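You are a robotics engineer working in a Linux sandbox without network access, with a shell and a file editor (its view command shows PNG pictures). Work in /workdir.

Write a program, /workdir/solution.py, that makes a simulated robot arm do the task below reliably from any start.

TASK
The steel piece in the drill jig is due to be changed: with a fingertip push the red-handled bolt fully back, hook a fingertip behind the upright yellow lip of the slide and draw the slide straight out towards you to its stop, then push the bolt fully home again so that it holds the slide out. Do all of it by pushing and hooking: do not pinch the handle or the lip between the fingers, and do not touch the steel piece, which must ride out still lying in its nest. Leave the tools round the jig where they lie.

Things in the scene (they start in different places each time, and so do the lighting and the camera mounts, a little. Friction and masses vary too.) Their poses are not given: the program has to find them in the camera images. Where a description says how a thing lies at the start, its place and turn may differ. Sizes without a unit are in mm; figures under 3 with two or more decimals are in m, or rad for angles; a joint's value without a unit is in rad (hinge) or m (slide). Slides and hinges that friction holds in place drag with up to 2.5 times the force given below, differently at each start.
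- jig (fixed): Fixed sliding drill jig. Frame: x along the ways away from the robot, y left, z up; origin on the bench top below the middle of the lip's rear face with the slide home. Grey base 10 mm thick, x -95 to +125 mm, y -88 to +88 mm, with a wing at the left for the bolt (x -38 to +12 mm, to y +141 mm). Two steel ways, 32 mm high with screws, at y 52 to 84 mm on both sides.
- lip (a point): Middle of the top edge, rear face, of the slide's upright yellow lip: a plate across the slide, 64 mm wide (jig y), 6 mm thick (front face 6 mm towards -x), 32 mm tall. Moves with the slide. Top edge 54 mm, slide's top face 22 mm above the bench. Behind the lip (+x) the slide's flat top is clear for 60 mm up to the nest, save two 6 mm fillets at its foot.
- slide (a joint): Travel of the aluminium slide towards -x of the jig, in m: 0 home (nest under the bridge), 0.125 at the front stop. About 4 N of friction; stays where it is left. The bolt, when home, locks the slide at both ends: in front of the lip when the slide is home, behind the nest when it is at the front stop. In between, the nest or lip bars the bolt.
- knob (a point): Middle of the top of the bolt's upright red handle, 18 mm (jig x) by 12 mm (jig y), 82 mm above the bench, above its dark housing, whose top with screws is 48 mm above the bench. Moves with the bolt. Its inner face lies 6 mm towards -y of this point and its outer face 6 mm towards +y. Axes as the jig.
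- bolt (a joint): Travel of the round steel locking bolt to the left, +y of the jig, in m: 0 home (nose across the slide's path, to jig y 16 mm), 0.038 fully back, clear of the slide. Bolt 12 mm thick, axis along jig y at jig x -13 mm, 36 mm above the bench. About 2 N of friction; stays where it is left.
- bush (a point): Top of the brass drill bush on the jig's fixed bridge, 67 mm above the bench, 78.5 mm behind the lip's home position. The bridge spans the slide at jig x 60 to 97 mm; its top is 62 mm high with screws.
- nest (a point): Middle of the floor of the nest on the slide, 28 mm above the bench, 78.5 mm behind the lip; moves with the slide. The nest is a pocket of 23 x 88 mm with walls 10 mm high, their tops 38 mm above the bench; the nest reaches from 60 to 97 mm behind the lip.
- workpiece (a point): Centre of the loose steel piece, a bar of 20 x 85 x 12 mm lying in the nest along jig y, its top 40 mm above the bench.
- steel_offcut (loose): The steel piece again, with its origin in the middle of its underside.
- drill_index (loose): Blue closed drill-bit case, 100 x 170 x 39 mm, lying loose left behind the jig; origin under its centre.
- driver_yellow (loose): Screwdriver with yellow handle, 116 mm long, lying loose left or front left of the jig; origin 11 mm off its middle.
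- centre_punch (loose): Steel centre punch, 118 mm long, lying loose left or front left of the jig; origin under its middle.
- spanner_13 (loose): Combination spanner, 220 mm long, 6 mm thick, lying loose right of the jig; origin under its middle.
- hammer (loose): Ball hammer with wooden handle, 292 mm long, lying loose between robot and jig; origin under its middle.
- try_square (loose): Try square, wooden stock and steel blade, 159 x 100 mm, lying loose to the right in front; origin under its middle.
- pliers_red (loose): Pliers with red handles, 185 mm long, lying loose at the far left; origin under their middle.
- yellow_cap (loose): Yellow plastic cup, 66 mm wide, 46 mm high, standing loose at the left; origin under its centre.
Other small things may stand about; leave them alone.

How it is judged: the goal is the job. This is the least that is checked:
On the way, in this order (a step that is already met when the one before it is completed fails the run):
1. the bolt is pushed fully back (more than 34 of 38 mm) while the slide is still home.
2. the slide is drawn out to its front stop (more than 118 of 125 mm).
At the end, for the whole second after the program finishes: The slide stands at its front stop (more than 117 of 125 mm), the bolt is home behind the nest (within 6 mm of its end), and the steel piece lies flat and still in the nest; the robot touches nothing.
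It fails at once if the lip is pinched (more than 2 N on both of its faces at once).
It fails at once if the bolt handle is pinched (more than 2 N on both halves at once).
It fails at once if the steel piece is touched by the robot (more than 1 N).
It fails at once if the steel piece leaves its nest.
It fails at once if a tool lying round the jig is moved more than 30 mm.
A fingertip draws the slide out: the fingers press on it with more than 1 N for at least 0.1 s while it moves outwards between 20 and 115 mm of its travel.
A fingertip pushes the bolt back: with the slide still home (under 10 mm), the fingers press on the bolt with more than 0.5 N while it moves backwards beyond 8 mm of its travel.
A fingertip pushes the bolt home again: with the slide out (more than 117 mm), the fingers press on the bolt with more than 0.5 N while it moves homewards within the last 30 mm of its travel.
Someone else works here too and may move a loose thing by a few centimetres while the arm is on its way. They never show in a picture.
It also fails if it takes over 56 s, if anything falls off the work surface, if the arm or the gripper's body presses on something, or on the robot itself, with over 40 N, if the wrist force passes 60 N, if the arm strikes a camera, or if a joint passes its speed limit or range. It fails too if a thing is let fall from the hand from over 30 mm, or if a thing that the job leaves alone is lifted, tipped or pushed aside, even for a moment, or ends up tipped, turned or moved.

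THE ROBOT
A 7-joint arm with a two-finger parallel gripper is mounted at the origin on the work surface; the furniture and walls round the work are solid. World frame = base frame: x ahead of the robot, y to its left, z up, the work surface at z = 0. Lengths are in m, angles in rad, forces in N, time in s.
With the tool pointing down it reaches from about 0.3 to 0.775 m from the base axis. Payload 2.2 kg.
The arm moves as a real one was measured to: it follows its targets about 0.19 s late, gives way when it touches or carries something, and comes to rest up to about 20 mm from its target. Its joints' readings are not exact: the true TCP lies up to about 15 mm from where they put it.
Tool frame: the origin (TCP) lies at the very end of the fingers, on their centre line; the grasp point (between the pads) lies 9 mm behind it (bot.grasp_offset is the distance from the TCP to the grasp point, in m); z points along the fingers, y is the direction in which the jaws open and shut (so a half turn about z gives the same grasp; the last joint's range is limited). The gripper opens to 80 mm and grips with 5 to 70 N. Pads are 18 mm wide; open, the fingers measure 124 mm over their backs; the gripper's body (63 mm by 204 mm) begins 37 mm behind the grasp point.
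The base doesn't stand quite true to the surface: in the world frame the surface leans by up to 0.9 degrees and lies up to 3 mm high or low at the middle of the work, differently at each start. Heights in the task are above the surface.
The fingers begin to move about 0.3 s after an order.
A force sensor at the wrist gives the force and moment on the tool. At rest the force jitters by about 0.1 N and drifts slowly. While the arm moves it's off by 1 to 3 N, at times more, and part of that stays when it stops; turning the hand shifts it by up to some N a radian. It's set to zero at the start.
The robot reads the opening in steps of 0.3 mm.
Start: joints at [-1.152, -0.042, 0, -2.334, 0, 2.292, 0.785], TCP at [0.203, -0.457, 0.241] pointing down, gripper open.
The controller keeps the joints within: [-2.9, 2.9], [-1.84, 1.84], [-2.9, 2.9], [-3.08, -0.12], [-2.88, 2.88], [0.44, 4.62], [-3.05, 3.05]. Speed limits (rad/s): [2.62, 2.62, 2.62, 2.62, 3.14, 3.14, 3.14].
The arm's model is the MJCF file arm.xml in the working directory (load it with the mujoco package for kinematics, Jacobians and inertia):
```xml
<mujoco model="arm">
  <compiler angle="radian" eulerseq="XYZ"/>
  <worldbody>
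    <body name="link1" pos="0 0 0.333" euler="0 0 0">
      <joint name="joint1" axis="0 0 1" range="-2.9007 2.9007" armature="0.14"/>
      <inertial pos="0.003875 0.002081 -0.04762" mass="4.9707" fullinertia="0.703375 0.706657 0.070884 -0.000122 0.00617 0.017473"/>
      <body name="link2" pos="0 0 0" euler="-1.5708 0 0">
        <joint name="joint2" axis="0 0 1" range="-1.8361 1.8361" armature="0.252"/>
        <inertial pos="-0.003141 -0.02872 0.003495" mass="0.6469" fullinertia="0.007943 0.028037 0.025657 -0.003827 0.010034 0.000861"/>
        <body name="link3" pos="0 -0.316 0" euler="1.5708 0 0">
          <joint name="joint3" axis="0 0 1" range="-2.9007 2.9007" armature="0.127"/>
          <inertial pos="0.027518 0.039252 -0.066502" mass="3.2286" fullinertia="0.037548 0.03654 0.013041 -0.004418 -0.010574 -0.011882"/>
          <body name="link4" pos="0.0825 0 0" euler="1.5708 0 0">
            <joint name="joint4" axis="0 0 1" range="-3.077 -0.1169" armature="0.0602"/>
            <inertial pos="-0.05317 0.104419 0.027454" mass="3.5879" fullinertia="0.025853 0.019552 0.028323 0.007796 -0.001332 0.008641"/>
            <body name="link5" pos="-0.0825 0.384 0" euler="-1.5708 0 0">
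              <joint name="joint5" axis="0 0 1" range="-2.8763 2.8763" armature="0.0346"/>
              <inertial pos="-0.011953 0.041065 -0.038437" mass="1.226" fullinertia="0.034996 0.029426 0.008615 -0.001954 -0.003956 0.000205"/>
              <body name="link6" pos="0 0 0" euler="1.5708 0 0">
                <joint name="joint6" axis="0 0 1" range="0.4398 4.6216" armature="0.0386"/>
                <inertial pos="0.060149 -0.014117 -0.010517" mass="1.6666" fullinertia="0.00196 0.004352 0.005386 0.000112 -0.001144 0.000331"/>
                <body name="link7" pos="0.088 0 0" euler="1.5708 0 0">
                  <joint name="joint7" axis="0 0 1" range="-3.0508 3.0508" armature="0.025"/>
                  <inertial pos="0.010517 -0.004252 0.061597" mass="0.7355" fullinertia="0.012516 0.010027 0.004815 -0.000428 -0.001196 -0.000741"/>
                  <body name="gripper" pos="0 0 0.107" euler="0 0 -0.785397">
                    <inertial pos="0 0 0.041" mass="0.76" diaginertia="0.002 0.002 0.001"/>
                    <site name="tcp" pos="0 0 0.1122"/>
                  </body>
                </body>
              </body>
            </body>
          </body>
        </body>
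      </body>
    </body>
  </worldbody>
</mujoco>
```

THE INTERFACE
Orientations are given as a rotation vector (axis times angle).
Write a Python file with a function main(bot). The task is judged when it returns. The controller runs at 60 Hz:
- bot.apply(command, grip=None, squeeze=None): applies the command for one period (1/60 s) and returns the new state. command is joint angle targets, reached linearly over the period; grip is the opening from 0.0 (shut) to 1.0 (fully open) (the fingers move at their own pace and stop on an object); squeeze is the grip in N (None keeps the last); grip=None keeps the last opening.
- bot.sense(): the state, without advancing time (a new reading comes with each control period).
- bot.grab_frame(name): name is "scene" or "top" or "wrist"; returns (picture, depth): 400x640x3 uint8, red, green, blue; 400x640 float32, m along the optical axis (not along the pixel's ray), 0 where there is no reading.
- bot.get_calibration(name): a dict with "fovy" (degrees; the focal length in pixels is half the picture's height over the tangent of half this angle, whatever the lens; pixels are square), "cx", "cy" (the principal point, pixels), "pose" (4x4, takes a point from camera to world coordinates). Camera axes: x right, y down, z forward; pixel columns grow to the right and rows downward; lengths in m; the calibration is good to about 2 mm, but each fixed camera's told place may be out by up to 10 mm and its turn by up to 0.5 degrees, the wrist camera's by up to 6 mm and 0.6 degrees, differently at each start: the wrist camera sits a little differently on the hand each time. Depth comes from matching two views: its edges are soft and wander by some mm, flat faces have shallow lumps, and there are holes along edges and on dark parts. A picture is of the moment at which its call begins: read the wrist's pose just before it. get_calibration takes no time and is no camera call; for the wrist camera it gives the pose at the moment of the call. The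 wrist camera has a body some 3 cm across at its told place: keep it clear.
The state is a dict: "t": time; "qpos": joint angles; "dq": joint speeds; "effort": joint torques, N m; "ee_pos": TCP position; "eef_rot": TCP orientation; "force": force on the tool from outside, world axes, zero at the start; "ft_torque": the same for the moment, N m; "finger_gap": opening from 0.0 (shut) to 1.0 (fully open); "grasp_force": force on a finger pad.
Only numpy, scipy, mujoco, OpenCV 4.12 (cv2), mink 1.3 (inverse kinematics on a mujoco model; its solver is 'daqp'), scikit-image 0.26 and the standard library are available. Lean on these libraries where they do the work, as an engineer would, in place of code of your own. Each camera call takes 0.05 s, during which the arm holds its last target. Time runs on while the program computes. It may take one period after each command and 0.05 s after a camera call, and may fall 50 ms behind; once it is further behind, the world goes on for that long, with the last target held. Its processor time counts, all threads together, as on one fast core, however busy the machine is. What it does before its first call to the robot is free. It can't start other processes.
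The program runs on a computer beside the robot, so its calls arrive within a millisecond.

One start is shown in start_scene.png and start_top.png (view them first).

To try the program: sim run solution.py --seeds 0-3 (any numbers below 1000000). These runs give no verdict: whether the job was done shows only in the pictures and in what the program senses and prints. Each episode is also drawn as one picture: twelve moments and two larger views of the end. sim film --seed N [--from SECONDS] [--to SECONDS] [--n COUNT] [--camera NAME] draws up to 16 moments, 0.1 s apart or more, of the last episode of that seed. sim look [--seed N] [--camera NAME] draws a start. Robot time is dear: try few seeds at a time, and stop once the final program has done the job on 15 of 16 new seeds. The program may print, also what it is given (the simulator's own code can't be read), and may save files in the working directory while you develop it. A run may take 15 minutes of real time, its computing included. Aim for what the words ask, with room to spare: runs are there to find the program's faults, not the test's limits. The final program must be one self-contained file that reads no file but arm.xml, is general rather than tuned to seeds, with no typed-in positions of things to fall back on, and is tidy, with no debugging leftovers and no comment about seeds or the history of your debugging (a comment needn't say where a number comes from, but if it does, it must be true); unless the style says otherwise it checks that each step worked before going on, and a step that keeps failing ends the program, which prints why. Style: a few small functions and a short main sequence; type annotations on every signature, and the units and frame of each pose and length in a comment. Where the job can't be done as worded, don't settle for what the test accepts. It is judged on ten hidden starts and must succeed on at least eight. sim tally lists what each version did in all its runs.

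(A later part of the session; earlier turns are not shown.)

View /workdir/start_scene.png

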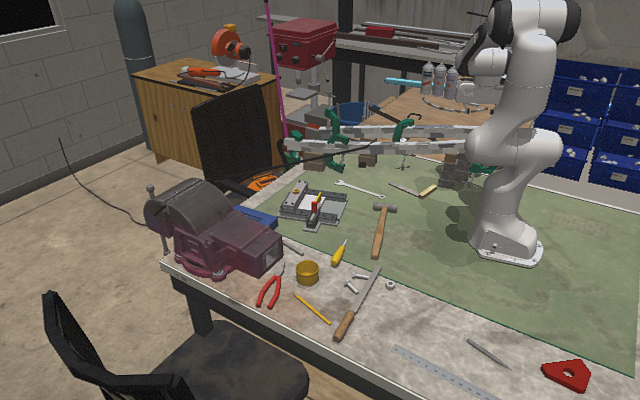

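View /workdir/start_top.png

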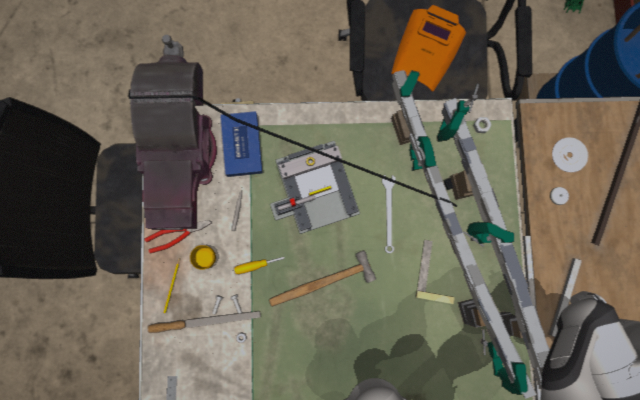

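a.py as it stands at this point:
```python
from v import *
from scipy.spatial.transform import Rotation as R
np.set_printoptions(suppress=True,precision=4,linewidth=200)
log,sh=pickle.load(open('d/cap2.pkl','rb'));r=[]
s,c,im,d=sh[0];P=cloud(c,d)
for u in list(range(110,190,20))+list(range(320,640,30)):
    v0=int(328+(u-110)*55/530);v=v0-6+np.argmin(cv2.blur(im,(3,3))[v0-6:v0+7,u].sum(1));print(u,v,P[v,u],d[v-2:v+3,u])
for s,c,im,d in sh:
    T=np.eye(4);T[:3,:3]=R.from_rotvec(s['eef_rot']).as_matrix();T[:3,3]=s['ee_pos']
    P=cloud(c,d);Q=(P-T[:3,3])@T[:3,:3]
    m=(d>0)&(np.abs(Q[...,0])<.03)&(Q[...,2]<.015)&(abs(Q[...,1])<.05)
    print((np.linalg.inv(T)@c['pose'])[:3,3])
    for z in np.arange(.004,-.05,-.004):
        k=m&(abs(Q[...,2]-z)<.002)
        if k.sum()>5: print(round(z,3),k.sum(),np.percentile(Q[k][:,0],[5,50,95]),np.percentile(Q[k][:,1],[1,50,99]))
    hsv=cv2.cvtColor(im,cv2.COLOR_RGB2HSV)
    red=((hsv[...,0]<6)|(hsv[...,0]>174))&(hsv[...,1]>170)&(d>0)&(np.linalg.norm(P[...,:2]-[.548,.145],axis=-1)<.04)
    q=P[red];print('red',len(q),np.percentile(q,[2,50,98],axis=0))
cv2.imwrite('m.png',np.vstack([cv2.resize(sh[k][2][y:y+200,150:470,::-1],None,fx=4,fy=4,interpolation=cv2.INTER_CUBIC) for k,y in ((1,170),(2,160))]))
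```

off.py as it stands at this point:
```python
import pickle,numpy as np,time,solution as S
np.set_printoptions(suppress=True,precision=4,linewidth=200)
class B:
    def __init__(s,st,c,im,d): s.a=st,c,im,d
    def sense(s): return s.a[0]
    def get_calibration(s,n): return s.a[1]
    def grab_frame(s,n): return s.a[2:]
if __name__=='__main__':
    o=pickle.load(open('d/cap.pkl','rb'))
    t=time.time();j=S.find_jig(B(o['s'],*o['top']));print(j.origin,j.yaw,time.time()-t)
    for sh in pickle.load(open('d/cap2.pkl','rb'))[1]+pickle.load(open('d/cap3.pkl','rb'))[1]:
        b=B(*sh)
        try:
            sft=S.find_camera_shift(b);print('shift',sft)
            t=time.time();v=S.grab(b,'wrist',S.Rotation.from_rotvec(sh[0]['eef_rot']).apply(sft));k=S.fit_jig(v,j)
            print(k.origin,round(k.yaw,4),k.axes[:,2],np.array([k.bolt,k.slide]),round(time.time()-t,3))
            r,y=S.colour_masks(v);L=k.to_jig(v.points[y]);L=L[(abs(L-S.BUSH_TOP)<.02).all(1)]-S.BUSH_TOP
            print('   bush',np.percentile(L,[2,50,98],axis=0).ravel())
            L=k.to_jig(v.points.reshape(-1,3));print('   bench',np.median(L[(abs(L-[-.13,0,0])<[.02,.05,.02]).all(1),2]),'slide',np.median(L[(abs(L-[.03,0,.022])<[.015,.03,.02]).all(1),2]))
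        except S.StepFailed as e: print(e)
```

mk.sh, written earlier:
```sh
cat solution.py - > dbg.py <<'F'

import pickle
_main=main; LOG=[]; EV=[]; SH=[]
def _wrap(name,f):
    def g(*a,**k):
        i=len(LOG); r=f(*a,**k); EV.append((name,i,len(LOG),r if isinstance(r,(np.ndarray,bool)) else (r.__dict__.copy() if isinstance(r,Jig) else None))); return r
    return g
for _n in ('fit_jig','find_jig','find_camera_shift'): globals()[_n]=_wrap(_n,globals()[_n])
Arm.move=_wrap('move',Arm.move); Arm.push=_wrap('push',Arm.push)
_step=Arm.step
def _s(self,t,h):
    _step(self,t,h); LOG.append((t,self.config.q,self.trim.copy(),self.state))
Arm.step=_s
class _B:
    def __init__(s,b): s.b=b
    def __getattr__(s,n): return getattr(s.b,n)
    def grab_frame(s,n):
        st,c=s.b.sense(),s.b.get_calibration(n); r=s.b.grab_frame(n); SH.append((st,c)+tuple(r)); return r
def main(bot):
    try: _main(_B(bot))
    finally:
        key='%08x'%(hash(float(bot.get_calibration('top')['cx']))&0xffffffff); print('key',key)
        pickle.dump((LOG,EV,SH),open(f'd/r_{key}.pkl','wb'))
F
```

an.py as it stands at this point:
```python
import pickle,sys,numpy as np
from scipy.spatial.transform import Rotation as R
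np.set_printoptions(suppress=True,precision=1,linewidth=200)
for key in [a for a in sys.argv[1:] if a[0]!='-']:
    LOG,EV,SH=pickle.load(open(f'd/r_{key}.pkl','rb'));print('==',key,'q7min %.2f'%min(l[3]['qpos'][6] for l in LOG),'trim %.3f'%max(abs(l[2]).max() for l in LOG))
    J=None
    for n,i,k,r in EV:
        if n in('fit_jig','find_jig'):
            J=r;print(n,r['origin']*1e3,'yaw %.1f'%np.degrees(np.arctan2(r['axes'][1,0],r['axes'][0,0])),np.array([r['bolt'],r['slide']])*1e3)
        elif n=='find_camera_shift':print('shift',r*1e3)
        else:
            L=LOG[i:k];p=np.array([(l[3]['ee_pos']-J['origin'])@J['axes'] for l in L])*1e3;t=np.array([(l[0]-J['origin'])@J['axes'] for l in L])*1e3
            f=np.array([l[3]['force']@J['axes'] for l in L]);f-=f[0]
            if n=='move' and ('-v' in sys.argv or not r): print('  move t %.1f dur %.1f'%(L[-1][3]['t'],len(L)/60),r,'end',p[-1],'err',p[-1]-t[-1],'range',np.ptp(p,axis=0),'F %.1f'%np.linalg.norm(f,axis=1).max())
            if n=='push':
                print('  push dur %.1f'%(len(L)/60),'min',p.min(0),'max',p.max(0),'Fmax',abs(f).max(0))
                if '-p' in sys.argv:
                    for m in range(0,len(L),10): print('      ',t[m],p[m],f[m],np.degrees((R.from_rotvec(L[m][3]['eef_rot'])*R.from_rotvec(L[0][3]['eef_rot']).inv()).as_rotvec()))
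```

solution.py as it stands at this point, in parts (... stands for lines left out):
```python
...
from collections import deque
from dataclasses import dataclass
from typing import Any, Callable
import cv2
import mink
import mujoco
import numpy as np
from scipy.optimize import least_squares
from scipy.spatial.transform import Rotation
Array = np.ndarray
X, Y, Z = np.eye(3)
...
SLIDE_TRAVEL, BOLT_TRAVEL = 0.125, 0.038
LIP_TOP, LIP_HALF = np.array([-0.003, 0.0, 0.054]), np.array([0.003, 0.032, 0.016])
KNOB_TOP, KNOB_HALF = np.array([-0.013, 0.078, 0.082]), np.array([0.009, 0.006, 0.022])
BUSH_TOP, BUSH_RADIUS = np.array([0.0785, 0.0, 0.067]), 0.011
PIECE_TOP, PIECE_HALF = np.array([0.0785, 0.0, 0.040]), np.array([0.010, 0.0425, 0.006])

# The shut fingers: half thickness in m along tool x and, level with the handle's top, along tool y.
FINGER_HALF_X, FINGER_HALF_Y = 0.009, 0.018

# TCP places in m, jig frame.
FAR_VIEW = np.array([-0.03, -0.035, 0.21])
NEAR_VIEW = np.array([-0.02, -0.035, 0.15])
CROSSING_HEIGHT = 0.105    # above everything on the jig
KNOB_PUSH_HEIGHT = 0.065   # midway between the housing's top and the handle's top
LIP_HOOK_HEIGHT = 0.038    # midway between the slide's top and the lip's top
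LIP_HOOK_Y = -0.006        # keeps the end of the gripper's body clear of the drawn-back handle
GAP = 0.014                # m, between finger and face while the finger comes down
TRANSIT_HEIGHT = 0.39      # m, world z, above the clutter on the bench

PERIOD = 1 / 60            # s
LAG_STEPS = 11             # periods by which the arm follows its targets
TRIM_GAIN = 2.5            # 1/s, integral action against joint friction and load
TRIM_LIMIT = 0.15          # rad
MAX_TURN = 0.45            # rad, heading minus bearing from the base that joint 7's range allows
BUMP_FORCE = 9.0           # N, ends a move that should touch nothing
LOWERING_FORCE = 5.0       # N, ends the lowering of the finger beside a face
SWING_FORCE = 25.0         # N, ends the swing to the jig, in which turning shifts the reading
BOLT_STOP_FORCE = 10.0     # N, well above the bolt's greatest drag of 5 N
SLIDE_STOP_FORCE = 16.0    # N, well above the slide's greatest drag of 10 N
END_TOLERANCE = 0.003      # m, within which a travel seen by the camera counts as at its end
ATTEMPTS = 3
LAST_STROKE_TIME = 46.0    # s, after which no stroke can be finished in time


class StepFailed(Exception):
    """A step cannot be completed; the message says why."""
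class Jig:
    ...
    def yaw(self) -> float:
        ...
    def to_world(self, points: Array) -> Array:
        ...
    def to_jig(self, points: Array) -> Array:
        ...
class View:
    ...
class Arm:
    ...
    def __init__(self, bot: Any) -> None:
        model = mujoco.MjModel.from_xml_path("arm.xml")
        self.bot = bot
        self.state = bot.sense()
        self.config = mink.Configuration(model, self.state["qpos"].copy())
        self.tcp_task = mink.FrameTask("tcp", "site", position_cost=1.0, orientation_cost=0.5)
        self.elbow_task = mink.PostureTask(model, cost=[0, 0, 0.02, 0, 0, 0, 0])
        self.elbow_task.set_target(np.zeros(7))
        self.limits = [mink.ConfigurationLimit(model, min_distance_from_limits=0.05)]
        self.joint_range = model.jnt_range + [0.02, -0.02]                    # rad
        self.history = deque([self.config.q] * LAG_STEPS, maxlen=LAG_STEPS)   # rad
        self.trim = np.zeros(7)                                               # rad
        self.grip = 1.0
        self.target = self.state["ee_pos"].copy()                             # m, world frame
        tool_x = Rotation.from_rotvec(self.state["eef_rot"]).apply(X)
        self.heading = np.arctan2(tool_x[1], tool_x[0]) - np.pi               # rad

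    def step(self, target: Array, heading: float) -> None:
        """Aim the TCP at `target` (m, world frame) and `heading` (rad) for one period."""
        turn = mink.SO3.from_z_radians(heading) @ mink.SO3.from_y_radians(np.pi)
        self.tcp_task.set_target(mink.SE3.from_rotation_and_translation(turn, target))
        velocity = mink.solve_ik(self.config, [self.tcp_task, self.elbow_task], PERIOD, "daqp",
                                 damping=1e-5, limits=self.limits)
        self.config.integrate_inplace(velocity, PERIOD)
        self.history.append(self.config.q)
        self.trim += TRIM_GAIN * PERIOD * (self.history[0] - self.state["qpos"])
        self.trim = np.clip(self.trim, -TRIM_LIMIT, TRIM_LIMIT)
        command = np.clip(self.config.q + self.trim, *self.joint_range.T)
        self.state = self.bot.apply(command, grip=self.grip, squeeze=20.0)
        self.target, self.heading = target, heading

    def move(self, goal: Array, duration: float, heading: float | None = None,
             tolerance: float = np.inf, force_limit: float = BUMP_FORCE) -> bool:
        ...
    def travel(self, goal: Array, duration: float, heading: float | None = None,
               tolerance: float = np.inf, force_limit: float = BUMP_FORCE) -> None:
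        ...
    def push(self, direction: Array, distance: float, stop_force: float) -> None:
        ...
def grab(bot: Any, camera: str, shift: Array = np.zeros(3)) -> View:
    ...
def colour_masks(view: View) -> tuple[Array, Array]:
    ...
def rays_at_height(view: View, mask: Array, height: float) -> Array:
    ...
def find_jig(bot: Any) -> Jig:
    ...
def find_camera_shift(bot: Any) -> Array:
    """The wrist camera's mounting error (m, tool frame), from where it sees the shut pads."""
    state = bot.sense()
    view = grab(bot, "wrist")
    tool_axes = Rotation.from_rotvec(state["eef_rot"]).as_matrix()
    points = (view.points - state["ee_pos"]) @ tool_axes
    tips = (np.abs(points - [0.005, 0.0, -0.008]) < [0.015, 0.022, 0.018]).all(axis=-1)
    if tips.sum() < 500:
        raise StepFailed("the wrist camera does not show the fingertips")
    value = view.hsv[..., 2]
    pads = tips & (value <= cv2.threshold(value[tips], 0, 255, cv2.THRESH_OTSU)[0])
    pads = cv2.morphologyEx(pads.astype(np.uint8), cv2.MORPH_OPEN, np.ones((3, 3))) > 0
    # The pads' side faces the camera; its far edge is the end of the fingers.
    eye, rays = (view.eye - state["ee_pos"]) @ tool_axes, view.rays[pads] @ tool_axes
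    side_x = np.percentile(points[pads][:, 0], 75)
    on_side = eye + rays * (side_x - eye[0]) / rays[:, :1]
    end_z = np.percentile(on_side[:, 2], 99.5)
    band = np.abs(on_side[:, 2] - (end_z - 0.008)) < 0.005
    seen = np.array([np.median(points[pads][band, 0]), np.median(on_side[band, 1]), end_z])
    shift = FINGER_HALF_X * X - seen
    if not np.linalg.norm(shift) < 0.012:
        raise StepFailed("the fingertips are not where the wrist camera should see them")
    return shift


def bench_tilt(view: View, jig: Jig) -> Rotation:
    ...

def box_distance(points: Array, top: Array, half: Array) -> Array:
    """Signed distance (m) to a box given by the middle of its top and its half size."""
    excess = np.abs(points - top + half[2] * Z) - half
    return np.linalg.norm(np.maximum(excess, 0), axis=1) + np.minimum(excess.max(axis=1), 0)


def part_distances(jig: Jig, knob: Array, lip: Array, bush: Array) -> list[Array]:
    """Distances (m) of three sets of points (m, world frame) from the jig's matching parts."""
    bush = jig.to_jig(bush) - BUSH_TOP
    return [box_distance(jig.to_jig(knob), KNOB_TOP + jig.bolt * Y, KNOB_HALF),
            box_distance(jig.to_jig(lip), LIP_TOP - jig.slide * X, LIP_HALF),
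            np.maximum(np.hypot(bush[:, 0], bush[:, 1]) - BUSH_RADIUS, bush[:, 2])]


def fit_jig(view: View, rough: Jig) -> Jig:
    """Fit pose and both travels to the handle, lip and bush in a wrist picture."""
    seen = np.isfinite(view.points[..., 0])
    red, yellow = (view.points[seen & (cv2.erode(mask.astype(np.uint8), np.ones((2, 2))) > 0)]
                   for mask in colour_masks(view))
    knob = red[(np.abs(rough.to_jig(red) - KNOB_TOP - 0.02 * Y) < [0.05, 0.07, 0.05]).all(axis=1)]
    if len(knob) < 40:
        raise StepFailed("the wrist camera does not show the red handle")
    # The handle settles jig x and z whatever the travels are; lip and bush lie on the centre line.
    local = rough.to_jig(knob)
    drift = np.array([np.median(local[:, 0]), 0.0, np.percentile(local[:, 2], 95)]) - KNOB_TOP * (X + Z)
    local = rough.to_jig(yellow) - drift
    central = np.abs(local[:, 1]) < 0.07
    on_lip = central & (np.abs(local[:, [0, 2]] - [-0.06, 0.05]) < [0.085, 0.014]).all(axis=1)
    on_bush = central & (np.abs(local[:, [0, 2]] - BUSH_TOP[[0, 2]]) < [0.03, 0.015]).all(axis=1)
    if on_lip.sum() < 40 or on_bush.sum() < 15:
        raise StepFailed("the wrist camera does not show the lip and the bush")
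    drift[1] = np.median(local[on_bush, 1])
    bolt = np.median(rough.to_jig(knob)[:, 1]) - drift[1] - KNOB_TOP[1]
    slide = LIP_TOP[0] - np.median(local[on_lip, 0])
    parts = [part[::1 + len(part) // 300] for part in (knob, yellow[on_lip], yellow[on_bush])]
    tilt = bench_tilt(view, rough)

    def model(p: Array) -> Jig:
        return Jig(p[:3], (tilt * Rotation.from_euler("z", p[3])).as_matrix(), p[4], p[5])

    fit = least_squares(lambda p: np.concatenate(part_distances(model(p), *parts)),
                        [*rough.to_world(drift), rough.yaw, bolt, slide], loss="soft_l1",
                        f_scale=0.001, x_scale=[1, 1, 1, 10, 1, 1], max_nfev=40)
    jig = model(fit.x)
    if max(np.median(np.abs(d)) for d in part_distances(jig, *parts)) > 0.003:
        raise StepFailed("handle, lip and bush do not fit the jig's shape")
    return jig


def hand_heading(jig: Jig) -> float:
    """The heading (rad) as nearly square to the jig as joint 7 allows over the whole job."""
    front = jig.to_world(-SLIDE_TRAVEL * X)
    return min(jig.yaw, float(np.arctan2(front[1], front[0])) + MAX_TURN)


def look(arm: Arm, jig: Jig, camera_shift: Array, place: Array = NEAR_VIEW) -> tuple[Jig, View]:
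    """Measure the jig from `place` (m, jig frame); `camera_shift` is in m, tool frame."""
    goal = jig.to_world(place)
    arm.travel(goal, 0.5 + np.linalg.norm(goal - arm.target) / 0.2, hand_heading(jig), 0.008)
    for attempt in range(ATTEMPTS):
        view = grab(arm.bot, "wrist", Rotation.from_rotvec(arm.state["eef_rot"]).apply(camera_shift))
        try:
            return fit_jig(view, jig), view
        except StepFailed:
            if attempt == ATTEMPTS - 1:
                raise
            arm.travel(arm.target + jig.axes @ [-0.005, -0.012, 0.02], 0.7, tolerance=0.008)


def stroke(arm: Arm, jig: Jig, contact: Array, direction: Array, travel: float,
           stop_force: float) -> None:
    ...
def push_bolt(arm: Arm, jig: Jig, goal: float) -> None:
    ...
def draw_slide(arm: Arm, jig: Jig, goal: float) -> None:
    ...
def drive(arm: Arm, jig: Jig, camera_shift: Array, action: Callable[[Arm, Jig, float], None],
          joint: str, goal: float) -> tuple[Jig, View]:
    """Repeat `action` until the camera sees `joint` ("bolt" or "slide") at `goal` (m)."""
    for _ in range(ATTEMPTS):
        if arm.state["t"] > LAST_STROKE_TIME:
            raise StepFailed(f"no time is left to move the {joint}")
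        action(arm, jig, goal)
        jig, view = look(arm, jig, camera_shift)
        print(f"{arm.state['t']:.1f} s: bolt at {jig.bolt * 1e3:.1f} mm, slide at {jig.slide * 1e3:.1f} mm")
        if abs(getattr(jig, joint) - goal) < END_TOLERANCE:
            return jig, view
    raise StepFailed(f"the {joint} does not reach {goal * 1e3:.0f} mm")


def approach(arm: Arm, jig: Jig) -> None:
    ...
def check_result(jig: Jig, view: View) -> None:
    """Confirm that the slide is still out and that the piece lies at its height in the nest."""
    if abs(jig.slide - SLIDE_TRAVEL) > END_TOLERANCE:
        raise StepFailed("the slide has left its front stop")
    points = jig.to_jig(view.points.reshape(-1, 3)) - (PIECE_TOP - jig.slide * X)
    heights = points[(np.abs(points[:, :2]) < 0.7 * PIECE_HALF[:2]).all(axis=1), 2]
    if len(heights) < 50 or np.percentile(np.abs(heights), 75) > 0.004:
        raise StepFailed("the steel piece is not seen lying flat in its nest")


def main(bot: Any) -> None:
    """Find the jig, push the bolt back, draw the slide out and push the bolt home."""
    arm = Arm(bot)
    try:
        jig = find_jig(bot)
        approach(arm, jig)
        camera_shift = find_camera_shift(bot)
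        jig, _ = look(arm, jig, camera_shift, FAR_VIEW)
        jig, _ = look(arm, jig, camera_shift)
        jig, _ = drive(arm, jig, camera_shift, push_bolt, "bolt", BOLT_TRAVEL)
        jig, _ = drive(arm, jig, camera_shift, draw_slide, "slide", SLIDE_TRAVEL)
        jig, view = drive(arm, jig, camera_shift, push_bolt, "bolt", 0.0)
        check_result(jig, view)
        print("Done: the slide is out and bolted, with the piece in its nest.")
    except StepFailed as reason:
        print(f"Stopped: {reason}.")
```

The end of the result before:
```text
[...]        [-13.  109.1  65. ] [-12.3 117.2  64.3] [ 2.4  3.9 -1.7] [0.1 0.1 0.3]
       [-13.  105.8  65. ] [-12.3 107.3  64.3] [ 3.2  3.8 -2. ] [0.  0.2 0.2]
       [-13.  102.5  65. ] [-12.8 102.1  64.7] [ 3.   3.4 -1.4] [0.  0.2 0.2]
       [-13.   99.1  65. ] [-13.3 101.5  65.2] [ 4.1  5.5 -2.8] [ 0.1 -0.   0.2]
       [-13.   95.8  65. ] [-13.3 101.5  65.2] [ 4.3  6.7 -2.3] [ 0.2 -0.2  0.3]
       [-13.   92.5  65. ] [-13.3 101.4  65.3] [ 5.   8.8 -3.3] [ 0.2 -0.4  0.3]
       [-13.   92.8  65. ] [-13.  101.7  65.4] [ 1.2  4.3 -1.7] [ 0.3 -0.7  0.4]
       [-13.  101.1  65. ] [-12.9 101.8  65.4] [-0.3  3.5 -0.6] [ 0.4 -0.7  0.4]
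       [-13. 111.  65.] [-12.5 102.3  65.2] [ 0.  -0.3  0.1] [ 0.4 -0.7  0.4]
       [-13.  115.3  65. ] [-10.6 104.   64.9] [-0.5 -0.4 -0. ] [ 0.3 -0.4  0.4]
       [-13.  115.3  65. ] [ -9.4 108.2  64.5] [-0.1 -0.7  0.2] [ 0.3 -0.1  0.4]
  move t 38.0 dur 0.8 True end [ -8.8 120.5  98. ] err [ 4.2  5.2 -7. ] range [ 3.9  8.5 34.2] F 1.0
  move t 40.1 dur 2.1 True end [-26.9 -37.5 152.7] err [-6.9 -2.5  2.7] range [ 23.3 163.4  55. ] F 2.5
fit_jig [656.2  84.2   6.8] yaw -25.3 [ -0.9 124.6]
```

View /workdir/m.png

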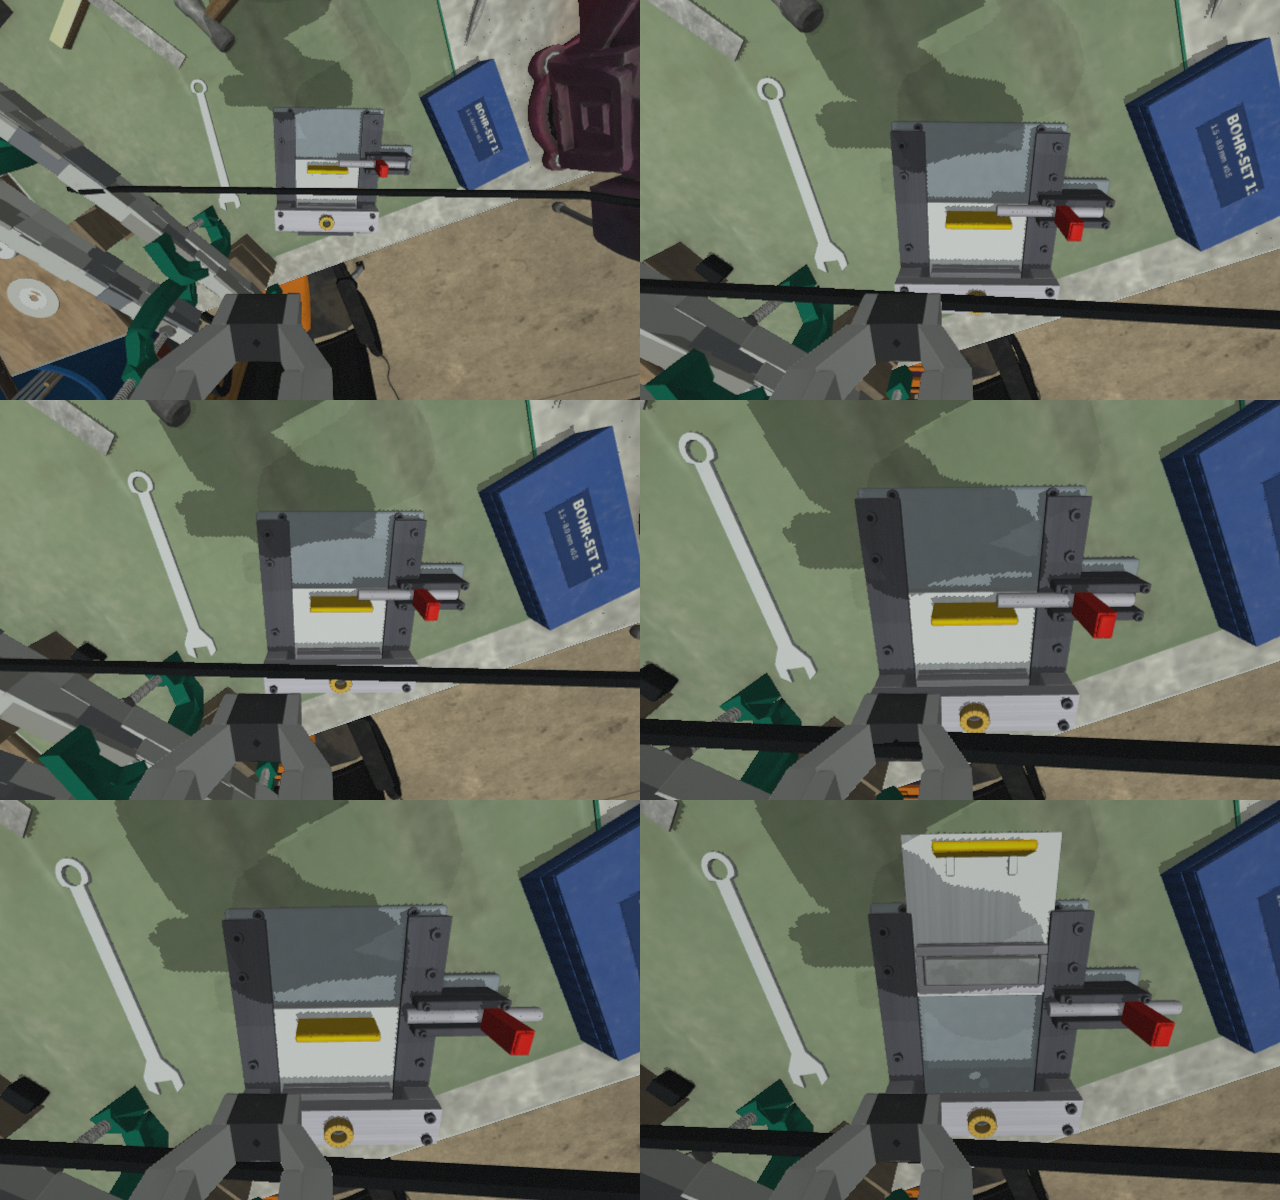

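```bash
cd /workdir; cat > fr.py <<'E'
import pickle,numpy as np
np.set_printoptions(suppress=True,precision=4,linewidth=200)
def fit(cmd,q,dq,ok):
    for j in range(7):
        m=ok&(abs(dq[:,j])>.015);e=(cmd-q)[m,j];A=np.c_[np.sign(dq[m,j]),dq[m,j],np.ones(m.sum())]
        c=np.linalg.lstsq(A,e,rcond=None)[0];print(j,c,(e-A@c).std().round(4),m.sum())
L,E,S=pickle.load(open('d/r_3b1c0132.pkl','rb'))
ok=np.ones(len(L),bool)
for n,i,k,r in E:
    if n=='push': ok[i:k]=False
fit(np.array([l[1]+l[2] for l in L]),np.array([l[3]['qpos'] for l in L]),np.array([l[3]['dq'] for l in L]),ok)
L,_=pickle.load(open('d/cap2.pkl','rb'))
fit(np.array([l[1] for l in L]),np.array([l[2]['qpos'] for l in L]),np.array([l[2]['dq'] for l in L]),np.ones(len(L),bool))
E
python fr.py
```

```text
0 [0.0112 0.1647 0.0015] 0.0063 534
1 [ 0.0173  0.2203 -0.015 ] 0.0201 1274
2 [ 0.019  -0.1649 -0.0019] 0.0052 173
3 [ 0.0173  0.247  -0.0045] 0.0209 1199
4 [0. 0. 0.] nan 0
5 [ 0.0229  0.1695 -0.0066] 0.0149 879
6 [0.0156 0.1894 0.0018] 0.0086 568
0 [0.0082 0.152  0.0021] 0.0079 308
1 [ 0.0109  0.1995 -0.0157] 0.015 434
2 [ 0.0044  0.1623 -0.0059] 0.0058 300
3 [ 0.0097  0.2063 -0.0009] 0.0134 309
4 [ 0.0148  0.1524 -0.0024] 0.0137 283
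5 [ 0.019   0.1795 -0.0037] 0.0137 409
6 [ 0.0197  0.1791 -0.0004] 0.017 390
numpy/_core/_methods.py:222: RuntimeWarning: Degrees of freedom <= 0 for slice
  ret = _var(a, axis=axis, dtype=dtype, out=out, ddof=ddof,
numpy/_core/_methods.py:180: RuntimeWarning: invalid value encountered in divide
  arrmean = um.true_divide(arrmean, div, out=arrmean,
numpy/_core/_methods.py:214: RuntimeWarning: invalid value encountered in scalar divide
  ret = ret.dtype.type(ret / rcount)
```

```bash
cd /workdir; python - <<'E'
s=open('solution.py').read()
def rep(a,b):
    global s
    assert s.count(a)==1,a
    s=s.replace(a,b)
i=s.index("def part_distances");k=s.index("def hand_heading")
s=s[:i]+'''def part_distances(jig: Jig, knob: Array, lip: Array, bush: Array) -> list[Array]:
    """Distances (m) of three sets of points (m, world frame) from the jig's matching parts."""
    bush = jig.to_jig(bush) - BUSH_TOP
    return [box_distance(jig.to_jig(knob), KNOB_TOP + jig.bolt * Y, KNOB_HALF),
            box_distance(jig.to_jig(lip), LIP_TOP - jig.slide * X, LIP_HALF),
            np.maximum(np.hypot(bush[:, 0], bush[:, 1]) - BUSH_RADIUS, bush[:, 2])]


def points_near(view: View, mask: Array, jig: Jig, centre: Array, reach: list[float]) -> Array:
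    """A sample of the masked points (m, world frame) within `reach` of `centre` (m, jig frame)."""
    points = view.points[cv2.erode(mask.astype(np.uint8), np.ones((2, 2))) > 0]
    points = points[(np.abs(jig.to_jig(points) - centre) < reach).all(axis=1)]
    return points[::1 + len(points) // 300]


def fit_parts(model: Callable[[Array], Jig], guess: list[float], parts: list[Array]) -> Jig:
    """The `model` that best fits the points (m, world frame) of handle, lip and, if seen, bush."""
    if min(len(parts[0]), len(parts[1])) < 40:
        raise StepFailed("the wrist camera does not show both handle and lip")
    fit = least_squares(lambda p: np.concatenate(part_distances(model(p), *parts)), guess,
                        loss="soft_l1", f_scale=0.001, x_scale="jac", max_nfev=40)
    jig = model(fit.x)
    if max(np.median(np.abs(d)) for d in part_distances(jig, *parts)[:2]) > 0.003:
        raise StepFailed("handle and lip do not fit the jig's shape")
    return jig


def measure_pose(view: View, rough: Jig) -> Jig:
    """Refine the jig's pose from a wrist picture taken with bolt and slide home."""
    red, yellow = colour_masks(view)
    knob = points_near(view, red, rough, KNOB_TOP, [0.06, 0.06, 0.05])
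    if len(knob) == 0:
        raise StepFailed("the wrist camera does not show the red handle")
    top = np.array([*np.median(knob[:, :2], axis=0), np.percentile(knob[:, 2], 95)])
    rough = Jig(top - rough.axes @ KNOB_TOP, rough.axes)
    lip = points_near(view, yellow, rough, LIP_TOP, [0.025, 0.05, 0.018])
    bush = points_near(view, yellow, rough, BUSH_TOP, [0.03, 0.035, 0.015])
    tilt = bench_tilt(view, rough)
    return fit_parts(lambda p: Jig(p[:3], (tilt * Rotation.from_euler("z", p[3])).as_matrix()),
                     [*rough.origin, rough.yaw], [knob, lip, bush])


def measure_travels(view: View, jig: Jig) -> Jig:
    """Read the travels of bolt and slide from a wrist picture of the located jig."""
    red, yellow = colour_masks(view)
    knob = points_near(view, red, jig, KNOB_TOP + BOLT_TRAVEL / 2 * Y, [0.02, 0.035, 0.03])
    lip = points_near(view, yellow, jig, LIP_TOP - SLIDE_TRAVEL / 2 * X, [0.075, 0.036, 0.016])
    return fit_parts(lambda p: Jig(jig.origin, jig.axes, *p), [jig.bolt, jig.slide],
                     [knob, lip, np.empty((0, 3))])


'''+s[k:]
rep('''def look(arm: Arm, jig: Jig, camera_shift: Array, place: Array = NEAR_VIEW) -> tuple[Jig, View]:
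    """Measure the jig from `place` (m, jig frame); `camera_shift` is in m, tool frame."""''','''def look(arm: Arm, jig: Jig, camera_shift: Array, place: Array,
         measure: Callable[[View, Jig], Jig]) -> tuple[Jig, View]:
    """Measure the jig from `place` (m, jig frame), or from a little higher if the view is
    blocked. `camera_shift` is in m, tool frame."""''')
rep("return fit_jig(view, jig), view","return measure(view, jig), view")
rep("jig, view = look(arm, jig, camera_shift)","jig, view = look(arm, jig, camera_shift, NEAR_VIEW, measure_travels)")
rep("look(arm, jig, camera_shift, FAR_VIEW)","look(arm, jig, camera_shift, FAR_VIEW, measure_pose)")
rep("jig, _ = look(arm, jig, camera_shift)","jig, _ = look(arm, jig, camera_shift, NEAR_VIEW, measure_pose)")
rep("(np.abs(points[:, :2]) < 0.7 * PIECE_HALF[:2]).all(axis=1)","(np.abs(points) < [*0.7 * PIECE_HALF[:2], 0.04]).all(axis=1)")
rep("TRIM_GAIN = 2.5            # 1/s, integral action against joint friction and load","FRICTION = np.array([8, 11, 8, 10, 10, 16, 14]) * 1e-3   # rad, lead that offsets joint friction\nREVERSAL = 0.001           # rad of joint motion over which that lead builds up\nTRIM_GAIN = 2.5            # 1/s, integral action against load and the remaining friction")
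rep("        self.grip = 1.0\n","        self.sense_of_motion = np.zeros(7)                                    # -1 to 1\n        self.grip = 1.0\n")
rep("        self.history.append(self.config.q)\n","        self.history.append(self.config.q)\n        self.sense_of_motion = np.clip(self.sense_of_motion + velocity * PERIOD / REVERSAL, -1, 1)\n")
rep("np.clip(self.config.q + self.trim, *self.joint_range.T)","np.clip(self.config.q + self.trim + FRICTION * self.sense_of_motion,\n                          *self.joint_range.T)")
open('solution.py','w').write(s)
E
sed -i "s/'fit_jig'/'measure_pose','measure_travels'/" mk.sh an.py
cat > off.py <<'E'
import pickle,numpy as np,time,solution as S,sys
np.set_printoptions(suppress=True,precision=4,linewidth=200)
class B:
    def __init__(s,st,c,im,d): s.a=st,c,im,d
    def sense(s): return s.a[0]
    def get_calibration(s,n): return s.a[1]
    def grab_frame(s,n): return s.a[2:]
def view(sh,sft): return S.grab(B(*sh),'wrist',S.Rotation.from_rotvec(sh[0]['eef_rot']).apply(sft))
if __name__=='__main__':
  for key in sys.argv[1:]:
    L,E,SH=pickle.load(open(f'd/r_{key}.pkl','rb'))
    j=S.find_jig(B(*SH[0]));sft=S.find_camera_shift(B(*SH[1]));print(key,sft)
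    for sh in SH[2:-3]:
        j=S.measure_pose(view(sh,sft),j);print(j.origin,j.yaw)
    for sh in SH[-4:]:
        v=view(sh,sft);j=S.measure_travels(v,j);print(np.array([j.bolt,j.slide]))
    S.check_result(j,v)
E
python off.py 3b1c0132
cat solution.py - > touch.py <<'E'

def main(bot):
    arm=Arm(bot);jig=find_jig(bot);approach(arm,jig);sh=find_camera_shift(bot);print('shift',sh*1e3)
    jig,_=look(arm,jig,sh,FAR_VIEW,measure_pose);jig,_=look(arm,jig,sh,NEAR_VIEW,measure_pose)
    arm.travel(jig.to_world(np.array([.03,0,.105])),1.,tolerance=.003);arm.travel(jig.to_world(np.array([.03,0,.038])),1.2,tolerance=.003)
    r=arm.move(jig.to_world(np.array([.03,0,.010])),2.5,force_limit=2.5);print(r,'touch',jig.to_jig(arm.state['ee_pos'])*1e3)
    arm.move(jig.to_world(np.array([.03,0,.06])),.7,force_limit=99)
E
sim run touch.py --seeds 1,6,13
```

```text
3b1c0132 [ 0.0005 -0.0018  0.0083]
[0.6544 0.0856 0.0079] -0.48637471535229426
[0.655  0.0851 0.0075] -0.4723554657273736
[0.6568 0.0848 0.0065] -0.43602654637006427
[ 0.0002 -0.0005]
[ 0.0364 -0.0005]
[0.0364 0.1251]
[-0.0016  0.1249]
seed 1: ran (15.45 s)
  peaks (forces smoothed over 0.04 s; joint_speed as a share of its limit): {'wrist_N': 7.29, 'joint_speed': 0.54}
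  printed:
    shift [2.81435487 4.10300852 5.82336678]
    False touch [24.58310442  2.36276058 25.68188445]
seed 6: ran (14.95 s)
  peaks (forces smoothed over 0.04 s; joint_speed as a share of its limit): {'wrist_N': 4.67, 'joint_speed': 0.39}
  printed:
    shift [ 0.54876882 -1.84213955  8.28011156]
    False touch [26.19595544 -1.87723413 24.70256325]
seed 13: ran (12.52 s)
  peaks (forces smoothed over 0.04 s; joint_speed as a share of its limit): {'wrist_N': 10.72, 'joint_speed': 0.51}
  printed:
    shift [ 0.3145801  -2.80016967  7.55117277]
    False touch [28.155394    0.4790879  24.71356562]
seed 1 drawn, picture: /workdir/pics/film_11_1.png
seed 6 drawn, picture: /workdir/pics/film_11_6.png
seed 13 drawn, picture: /workdir/pics/film_11_13.png
3 run
```

```bash
cd /workdir; python - <<'E'
s=open('solution.py').read()
def rep(a,b):
    global s
    assert s.count(a)==1,a
    s=s.replace(a,b)
rep("FINGER_HALF_X, FINGER_HALF_Y = 0.009, 0.018\n","FINGER_HALF_X, FINGER_HALF_Y = 0.009, 0.018\nPAD_EDGE = np.array([0.009, 0.0, -0.003])   # m, tool frame, middle of the pads' visible far edge\n")
rep("    # The pads' side faces the camera; its far edge is the end of the fingers.\n","    # Colour edges are sharper than depth edges, so lay the pads' rays on their side face.\n")
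rep("shift = FINGER_HALF_X * X - seen","shift = PAD_EDGE - seen")
rep("    tilt = bench_tilt(view, rough)\n","    if len(bush) < 60:\n        raise StepFailed(\"the wrist camera does not show the bush\")\n    tilt = bench_tilt(view, rough)\n")
rep('''    return fit_parts(lambda p: Jig(jig.origin, jig.axes, *p), [jig.bolt, jig.slide],
                     [knob, lip, np.empty((0, 3))])''','''    bush = points_near(view, yellow, jig, BUSH_TOP, [0.018, 0.018, 0.015])
    return fit_parts(lambda p: Jig(p[:3], jig.axes, *p[3:]), [*jig.origin, jig.bolt, jig.slide],
                     [knob, lip, bush])''')
rep("-0.03, -0.035, 0.21","-0.02, -0.035, 0.23")
rep("END_TOLERANCE = 0.003 ","END_TOLERANCE = 0.0035")
rep("LIP_HOOK_HEIGHT = 0.038    # midway between the slide's top and the lip's top","LIP_HOOK_HEIGHT = 0.039    # between the fillets at the lip's foot and the lip's top")
open('solution.py','w').write(s)
E
cat > clr.py <<'E'
# least distance from the hand's body to non-jig, non-rod things seen in the two high wrist frames
import pickle,sys,numpy as np,cv2,solution as S
from off import view
for key in sys.argv[1:]:
    L,E,SH=pickle.load(open(f'd/r_{key}.pkl','rb'));sft=[e[3] for e in E if e[0]=='find_camera_shift'][0]
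    J=S.Jig(**[e[3] for e in E if e[0]=='measure_pose'][-1]);P=[]
    for sh in SH[1:3]:
        v=view(sh,sft);d=sh[3];ok=(d>.14)&(cv2.dilate(d,np.ones((5,5)))-cv2.erode(d,np.ones((5,5)))<.02)&(cv2.erode(v.hsv[...,2],np.ones((5,5)))>35)
        P.append(v.points[ok][::3])
    P=np.vstack(P);Q=J.to_jig(P);P=P[(Q[:,2]>.045)&~((abs(Q[:,0])<.14)&(Q[:,1]>-.1)&(Q[:,1]<.15)&(Q[:,2]<.1))&(np.linalg.norm(Q,axis=1)<.45)]
    best=(9,)
    for l in L[270::10]:
        s=l[3];T=(P-s['ee_pos'])@S.Rotation.from_rotvec(s['eef_rot']).as_matrix()
        dd=np.linalg.norm(np.maximum(abs(T-[0,0,-.079])-[.0315,.102,.033],0),axis=1);i=np.argsort(dd)[5]
        if dd[i]<best[0]:best=(dd[i].round(3),round(s['t'],1),P[i].round(3))
    print(key,best)
E
python off.py 3b1c0132 2>&1 | tail -3; sh mk.sh; sim run dbg.py --seeds 26,27,13,9 | tee o.txt; K=$(awk '/key/{print $2}' o.txt); python an.py $K; python clr.py $K; python an.py -v $(echo $K | cut -d' ' -f1)
```

```text
  File "/workdir/solution.py", line 309, in measure_pose
    raise StepFailed("the wrist camera does not show the bush")
solution.StepFailed: the wrist camera does not show the bush
seed 26: ran (33.23 s, 0.05 s of it while the program computed)
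  peaks (forces smoothed over 0.04 s; joint_speed as a share of its limit): {'wrist_N': 13.72, 'joint_speed': 0.52}
  printed:
    16.2 s: bolt at 24.3 mm, slide at 1.3 mm
    24.1 s: bolt at 25.4 mm, slide at 1.5 mm
    31.8 s: bolt at 24.4 mm, slide at 1.1 mm
    Stopped: the bolt does not reach 38 mm.
    key 046f2100
seed 27: ran (47.5 s, 0.08 s of it while the program computed)
  peaks (forces smoothed over 0.04 s; joint_speed as a share of its limit): {'wrist_N': 18.68, 'joint_speed': 0.41}
  printed:
    16.1 s: bolt at 24.9 mm, slide at 2.7 mm
    25.6 s: bolt at 39.6 mm, slide at -0.5 mm
    37.6 s: bolt at 37.5 mm, slide at 119.2 mm
    46.1 s: bolt at 37.2 mm, slide at 119.3 mm
    Stopped: no time is left to move the slide.
    key 4a225100
seed 13: ran (32.41 s, 0.07 s of it while the program computed)
  peaks (forces smoothed over 0.04 s; joint_speed as a share of its limit): {'wrist_N': 11.3, 'joint_speed': 0.51}
  printed:
    15.9 s: bolt at 23.0 mm, slide at 0.9 mm
    23.4 s: bolt at 22.8 mm, slide at 1.0 mm
    31.0 s: bolt at 24.6 mm, slide at 1.1 mm
    Stopped: the bolt does not reach 38 mm.
    key 21ffe300
seed 9: ran (40.67 s, 0.05 s of it while the program computed)
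  peaks (forces smoothed over 0.04 s; joint_speed as a share of its limit): {'wrist_N': 18.0, 'joint_speed': 0.49}
  printed:
    16.2 s: bolt at 35.9 mm, slide at -1.0 mm
    28.7 s: bolt at 37.4 mm, slide at 122.1 mm
    39.3 s: bolt at 0.2 mm, slide at 124.5 mm
    Done: the slide is out and bolted, with the piece in its nest.
    key 89a3c580
seed 9 drawn, picture: /workdir/pics/film_15_9.png
seed 13 drawn, picture: /workdir/pics/film_15_13.png
seed 26 drawn, picture: /workdir/pics/film_15_26.png
seed 27 drawn, picture: /workdir/pics/film_15_27.png
4 run
== 046f2100 q7min -2.65 trim 0.061
find_jig [620.   26.7   0. ] yaw 14.0 [0. 0.]
shift [4.9 1.1 3.8]
measure_pose [643.6  11.8   6.1] yaw 10.2 [0. 0.]
measure_pose [642.2  12.7   5.6] yaw 10.7 [0. 0.]
  push dur 3.8 min [-15.6  39.8  63.2] max [-9.5 96.  72.1] Fmax [ 2.5 11.1  8.8]
measure_travels [642.1  15.6   5.3] yaw 10.7 [24.3  1.3]
  push dur 3.2 min [-13.1  61.9  62.6] max [-11.   92.2  64.4] Fmax [ 1.4 11.4  1.4]
measure_travels [642.3  15.7   5.5] yaw 10.7 [25.4  1.5]
  push dur 3.1 min [-13.1  62.9  62.5] max [-11.2  92.3  64.5] Fmax [ 1.5 11.8  1.9]
measure_travels [642.1  15.3   5.5] yaw 10.7 [24.4  1.1]
== 4a225100 q7min -1.97 trim 0.070
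find_jig [623.   19.7  -0. ] yaw -24.0 [0. 0.]
shift [ 0.8 -2.8 -0.5]
measure_pose [628.1  20.5  10.3] yaw -26.9 [0. 0.]
measure_pose [626.4  20.6  10.4] yaw -27.5 [0. 0.]
  push dur 3.6 min [-15.7  39.1  60.5] max [-2.3 93.6 67.8] Fmax [ 5.4 10.6  5.8]
measure_travels [630.1  23.   10.6] yaw -27.5 [24.9  2.7]
  push dur 3.1 min [-14.9  63.8  60.8] max [-1.9 90.1 67.8] Fmax [ 4.5 12.1  4.5]
measure_travels [624.5  18.7  10.7] yaw -27.5 [39.6 -0.5]
  push dur 5.4 min [-112.7  -10.9   36.9] max [26.7 -4.3 43.2] Fmax [17.6  6.   7.9]
measure_travels [625.3  20.8   9.9] yaw -27.5 [ 37.5 119.2]
  push dur 3.0 min [-112.7  -12.3   32.9] max [-96.3  -2.9  39.3] Fmax [18.3  3.3  6.8]
measure_travels [625.5  21.2  10. ] yaw -27.5 [ 37.2 119.3]
== 21ffe300 q7min -2.71 trim 0.063
find_jig [532.8 189.3   0. ] yaw 34.0 [0. 0.]
shift [ 0.3 -2.8  4.6]
measure_pose [535.9 182.1   8.6] yaw 33.3 [0. 0.]
measure_pose [532.4 180.1   8. ] yaw 31.1 [0. 0.]
  push dur 4.2 min [-15.8  39.9  57.7] max [-7.8 96.6 66.3] Fmax [ 1.7 11.2  1.2]
measure_travels [530.3 183.4   7.8] yaw 31.1 [23.   0.9]
  push dur 3.3 min [-15.9  61.8  59.4] max [-8.5 92.4 66.7] Fmax [ 1.9 11.6  2.6]
measure_travels [530.6 183.5   7.8] yaw 31.1 [22.8  1. ]
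  push dur 3.3 min [-15.6  61.6  59.5] max [-8.6 92.5 66.7] Fmax [ 2.1 11.4  3. ]
measure_travels [530.7 183.5   7.7] yaw 31.1 [24.6  1.1]
== 89a3c580 q7min -2.48 trim 0.068
find_jig [631.3 152.5   0. ] yaw 16.0 [0. 0.]
shift [ 0.5 -2.2  3.2]
measure_pose [632.6 143.7   7.5] yaw 15.3 [0. 0.]
measure_pose [633.6 145.3   7.1] yaw 14.3 [0. 0.]
  push dur 3.5 min [-15.7  39.5  63. ] max [-10.6  94.9  65.9] Fmax [ 4.  11.4  3.4]
measure_travels [633.1 144.9   7.1] yaw 14.3 [35.9 -1. ]
  push dur 6.0 min [-116.8   -8.5   35.3] max [26.8  1.  40.6] Fmax [18.2  5.1  4.5]
measure_travels [633.6 144.1   7.2] yaw 14.3 [ 37.4 122.1]
  push dur 3.7 min [-15.8 101.   60.3] max [ -8.9 151.3  66.1] Fmax [ 3.5 11.5  2.9]
measure_travels [633.4 143.4   7.1] yaw 14.3 [  0.2 124.5]
046f2100 (np.float64(0.0), 7.5, array([0.636, 0.067, 0.172]))
4a225100 (np.float64(0.0), 7.7, array([ 0.603, -0.012,  0.167]))
21ffe300 (np.float64(0.024), 6.9, array([0.633, 0.07 , 0.176]))
89a3c580 (np.float64(0.0), 7.7, array([0.65 , 0.109, 0.179]))
== 046f2100 q7min -2.65 trim 0.061
find_jig [620.   26.7   0. ] yaw 14.0 [0. 0.]
  move t 1.2 dur 1.2 True end [-522.3 -362.2  392.6] err [-1.   5.8  2.6] range [  1.8  10.3 154.4] F 2.5
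  move t 4.5 dur 3.2 True end [-17.9 -35.1 388.5] err [ 2.1 -0.1 -1.5] range [504.4 327.7  13.3] F 3.4
shift [4.9 1.1 3.8]
  move t 5.8 dur 1.3 True end [-23.5 -35.2 231.1] err [-3.5 -0.2  1.1] range [  8.9   3.1 157.8] F 1.9
measure_pose [643.6  11.8   6.1] yaw 10.2 [0. 0.]
  move t 6.8 dur 0.9 True end [-22.9 -36.6 155.6] err [-2.9 -1.6  5.6] range [13.6 13.5 65.8] F 1.8
measure_pose [642.2  12.7   5.6] yaw 10.7 [0. 0.]
  move t 7.8 dur 0.9 True end [-14.2  40.1 107.1] err [-1.2  0.1  2.1] range [ 6.5 78.1 40.9] F 2.1
  move t 10.4 dur 2.7 True end [-10.1  39.8  63.1] err [ 2.9 -0.2 -1.9] range [ 4.1  8.4 45.3] F 1.8
  move t 14.2 dur 0.9 True end [-13.6  84.3  69.2] err [-0.6  2.3  4.2] range [ 2.  11.8  2.3] F 14.2
  push dur 3.8 min [-15.6  39.8  63.2] max [-9.5 96.  72.1] Fmax [ 2.5 11.1  8.8]
  move t 15.1 dur 0.8 True end [-12.6  85.   95.4] err [ 0.4  3.  -9.6] range [ 2.3  2.7 26.6] F 1.7
  move t 16.2 dur 1.1 True end [-22.  -34.6 153.8] err [-2.   0.4  3.8] range [ 11.2 119.6  56.7] F 1.6
measure_travels [642.1  15.6   5.3] yaw 10.7 [24.3  1.3]
  move t 17.3 dur 1.1 True end [-12.6  63.9 107.2] err [ 0.4 -0.3  2.2] range [ 13.3 105.5  47.8] F 1.9
  move t 18.9 dur 1.6 True end [-11.9  61.8  64. ] err [ 1.1 -2.5 -1. ] range [ 6.1  8.3 44.9] F 1.2
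  move t 22.1 dur 1.0 True end [-11.8  82.6  63.6] err [ 1.2  4.5 -1.4] range [1.  9.6 0.7] F 11.1
  push dur 3.2 min [-13.1  61.9  62.6] max [-11.   92.2  64.4] Fmax [ 1.4 11.4  1.4]
  move t 22.9 dur 0.8 True end [-10.7  80.4 102. ] err [ 2.3  2.3 -3. ] range [ 1.3  3.1 38.4] F 1.0
  move t 24.1 dur 1.1 True end [-21.7 -35.1 154.4] err [-1.7 -0.1  4.4] range [ 10.8 116.4  51.2] F 2.1
measure_travels [642.3  15.7   5.5] yaw 10.7 [25.4  1.5]
  move t 25.2 dur 1.1 True end [-12.3  66.  107.2] err [0.7 0.5 2.2] range [ 13.3 105.1  47.6] F 1.8
  move t 26.8 dur 1.6 True end [-12.2  62.8  64. ] err [ 0.8 -2.6 -1. ] range [ 6.2  8.5 44.8] F 1.7
  move t 29.9 dur 1.0 True end [-12.1  82.4  63.3] err [ 0.9  4.3 -1.7] range [0.7 9.8 0.5] F 10.8
  push dur 3.1 min [-13.1  62.9  62.5] max [-11.2  92.3  64.5] Fmax [ 1.5 11.8  1.9]
  move t 30.7 dur 0.8 True end [-10.6  80.6 102.2] err [ 2.4  2.5 -2.8] range [ 1.6  2.8 39. ] F 1.0
  move t 31.8 dur 1.1 True end [-21.8 -35.2 154.4] err [-1.8 -0.2  4.4] range [ 11.1 116.7  51. ] F 2.6
measure_travels [642.1  15.3   5.5] yaw 10.7 [24.4  1.1]
```

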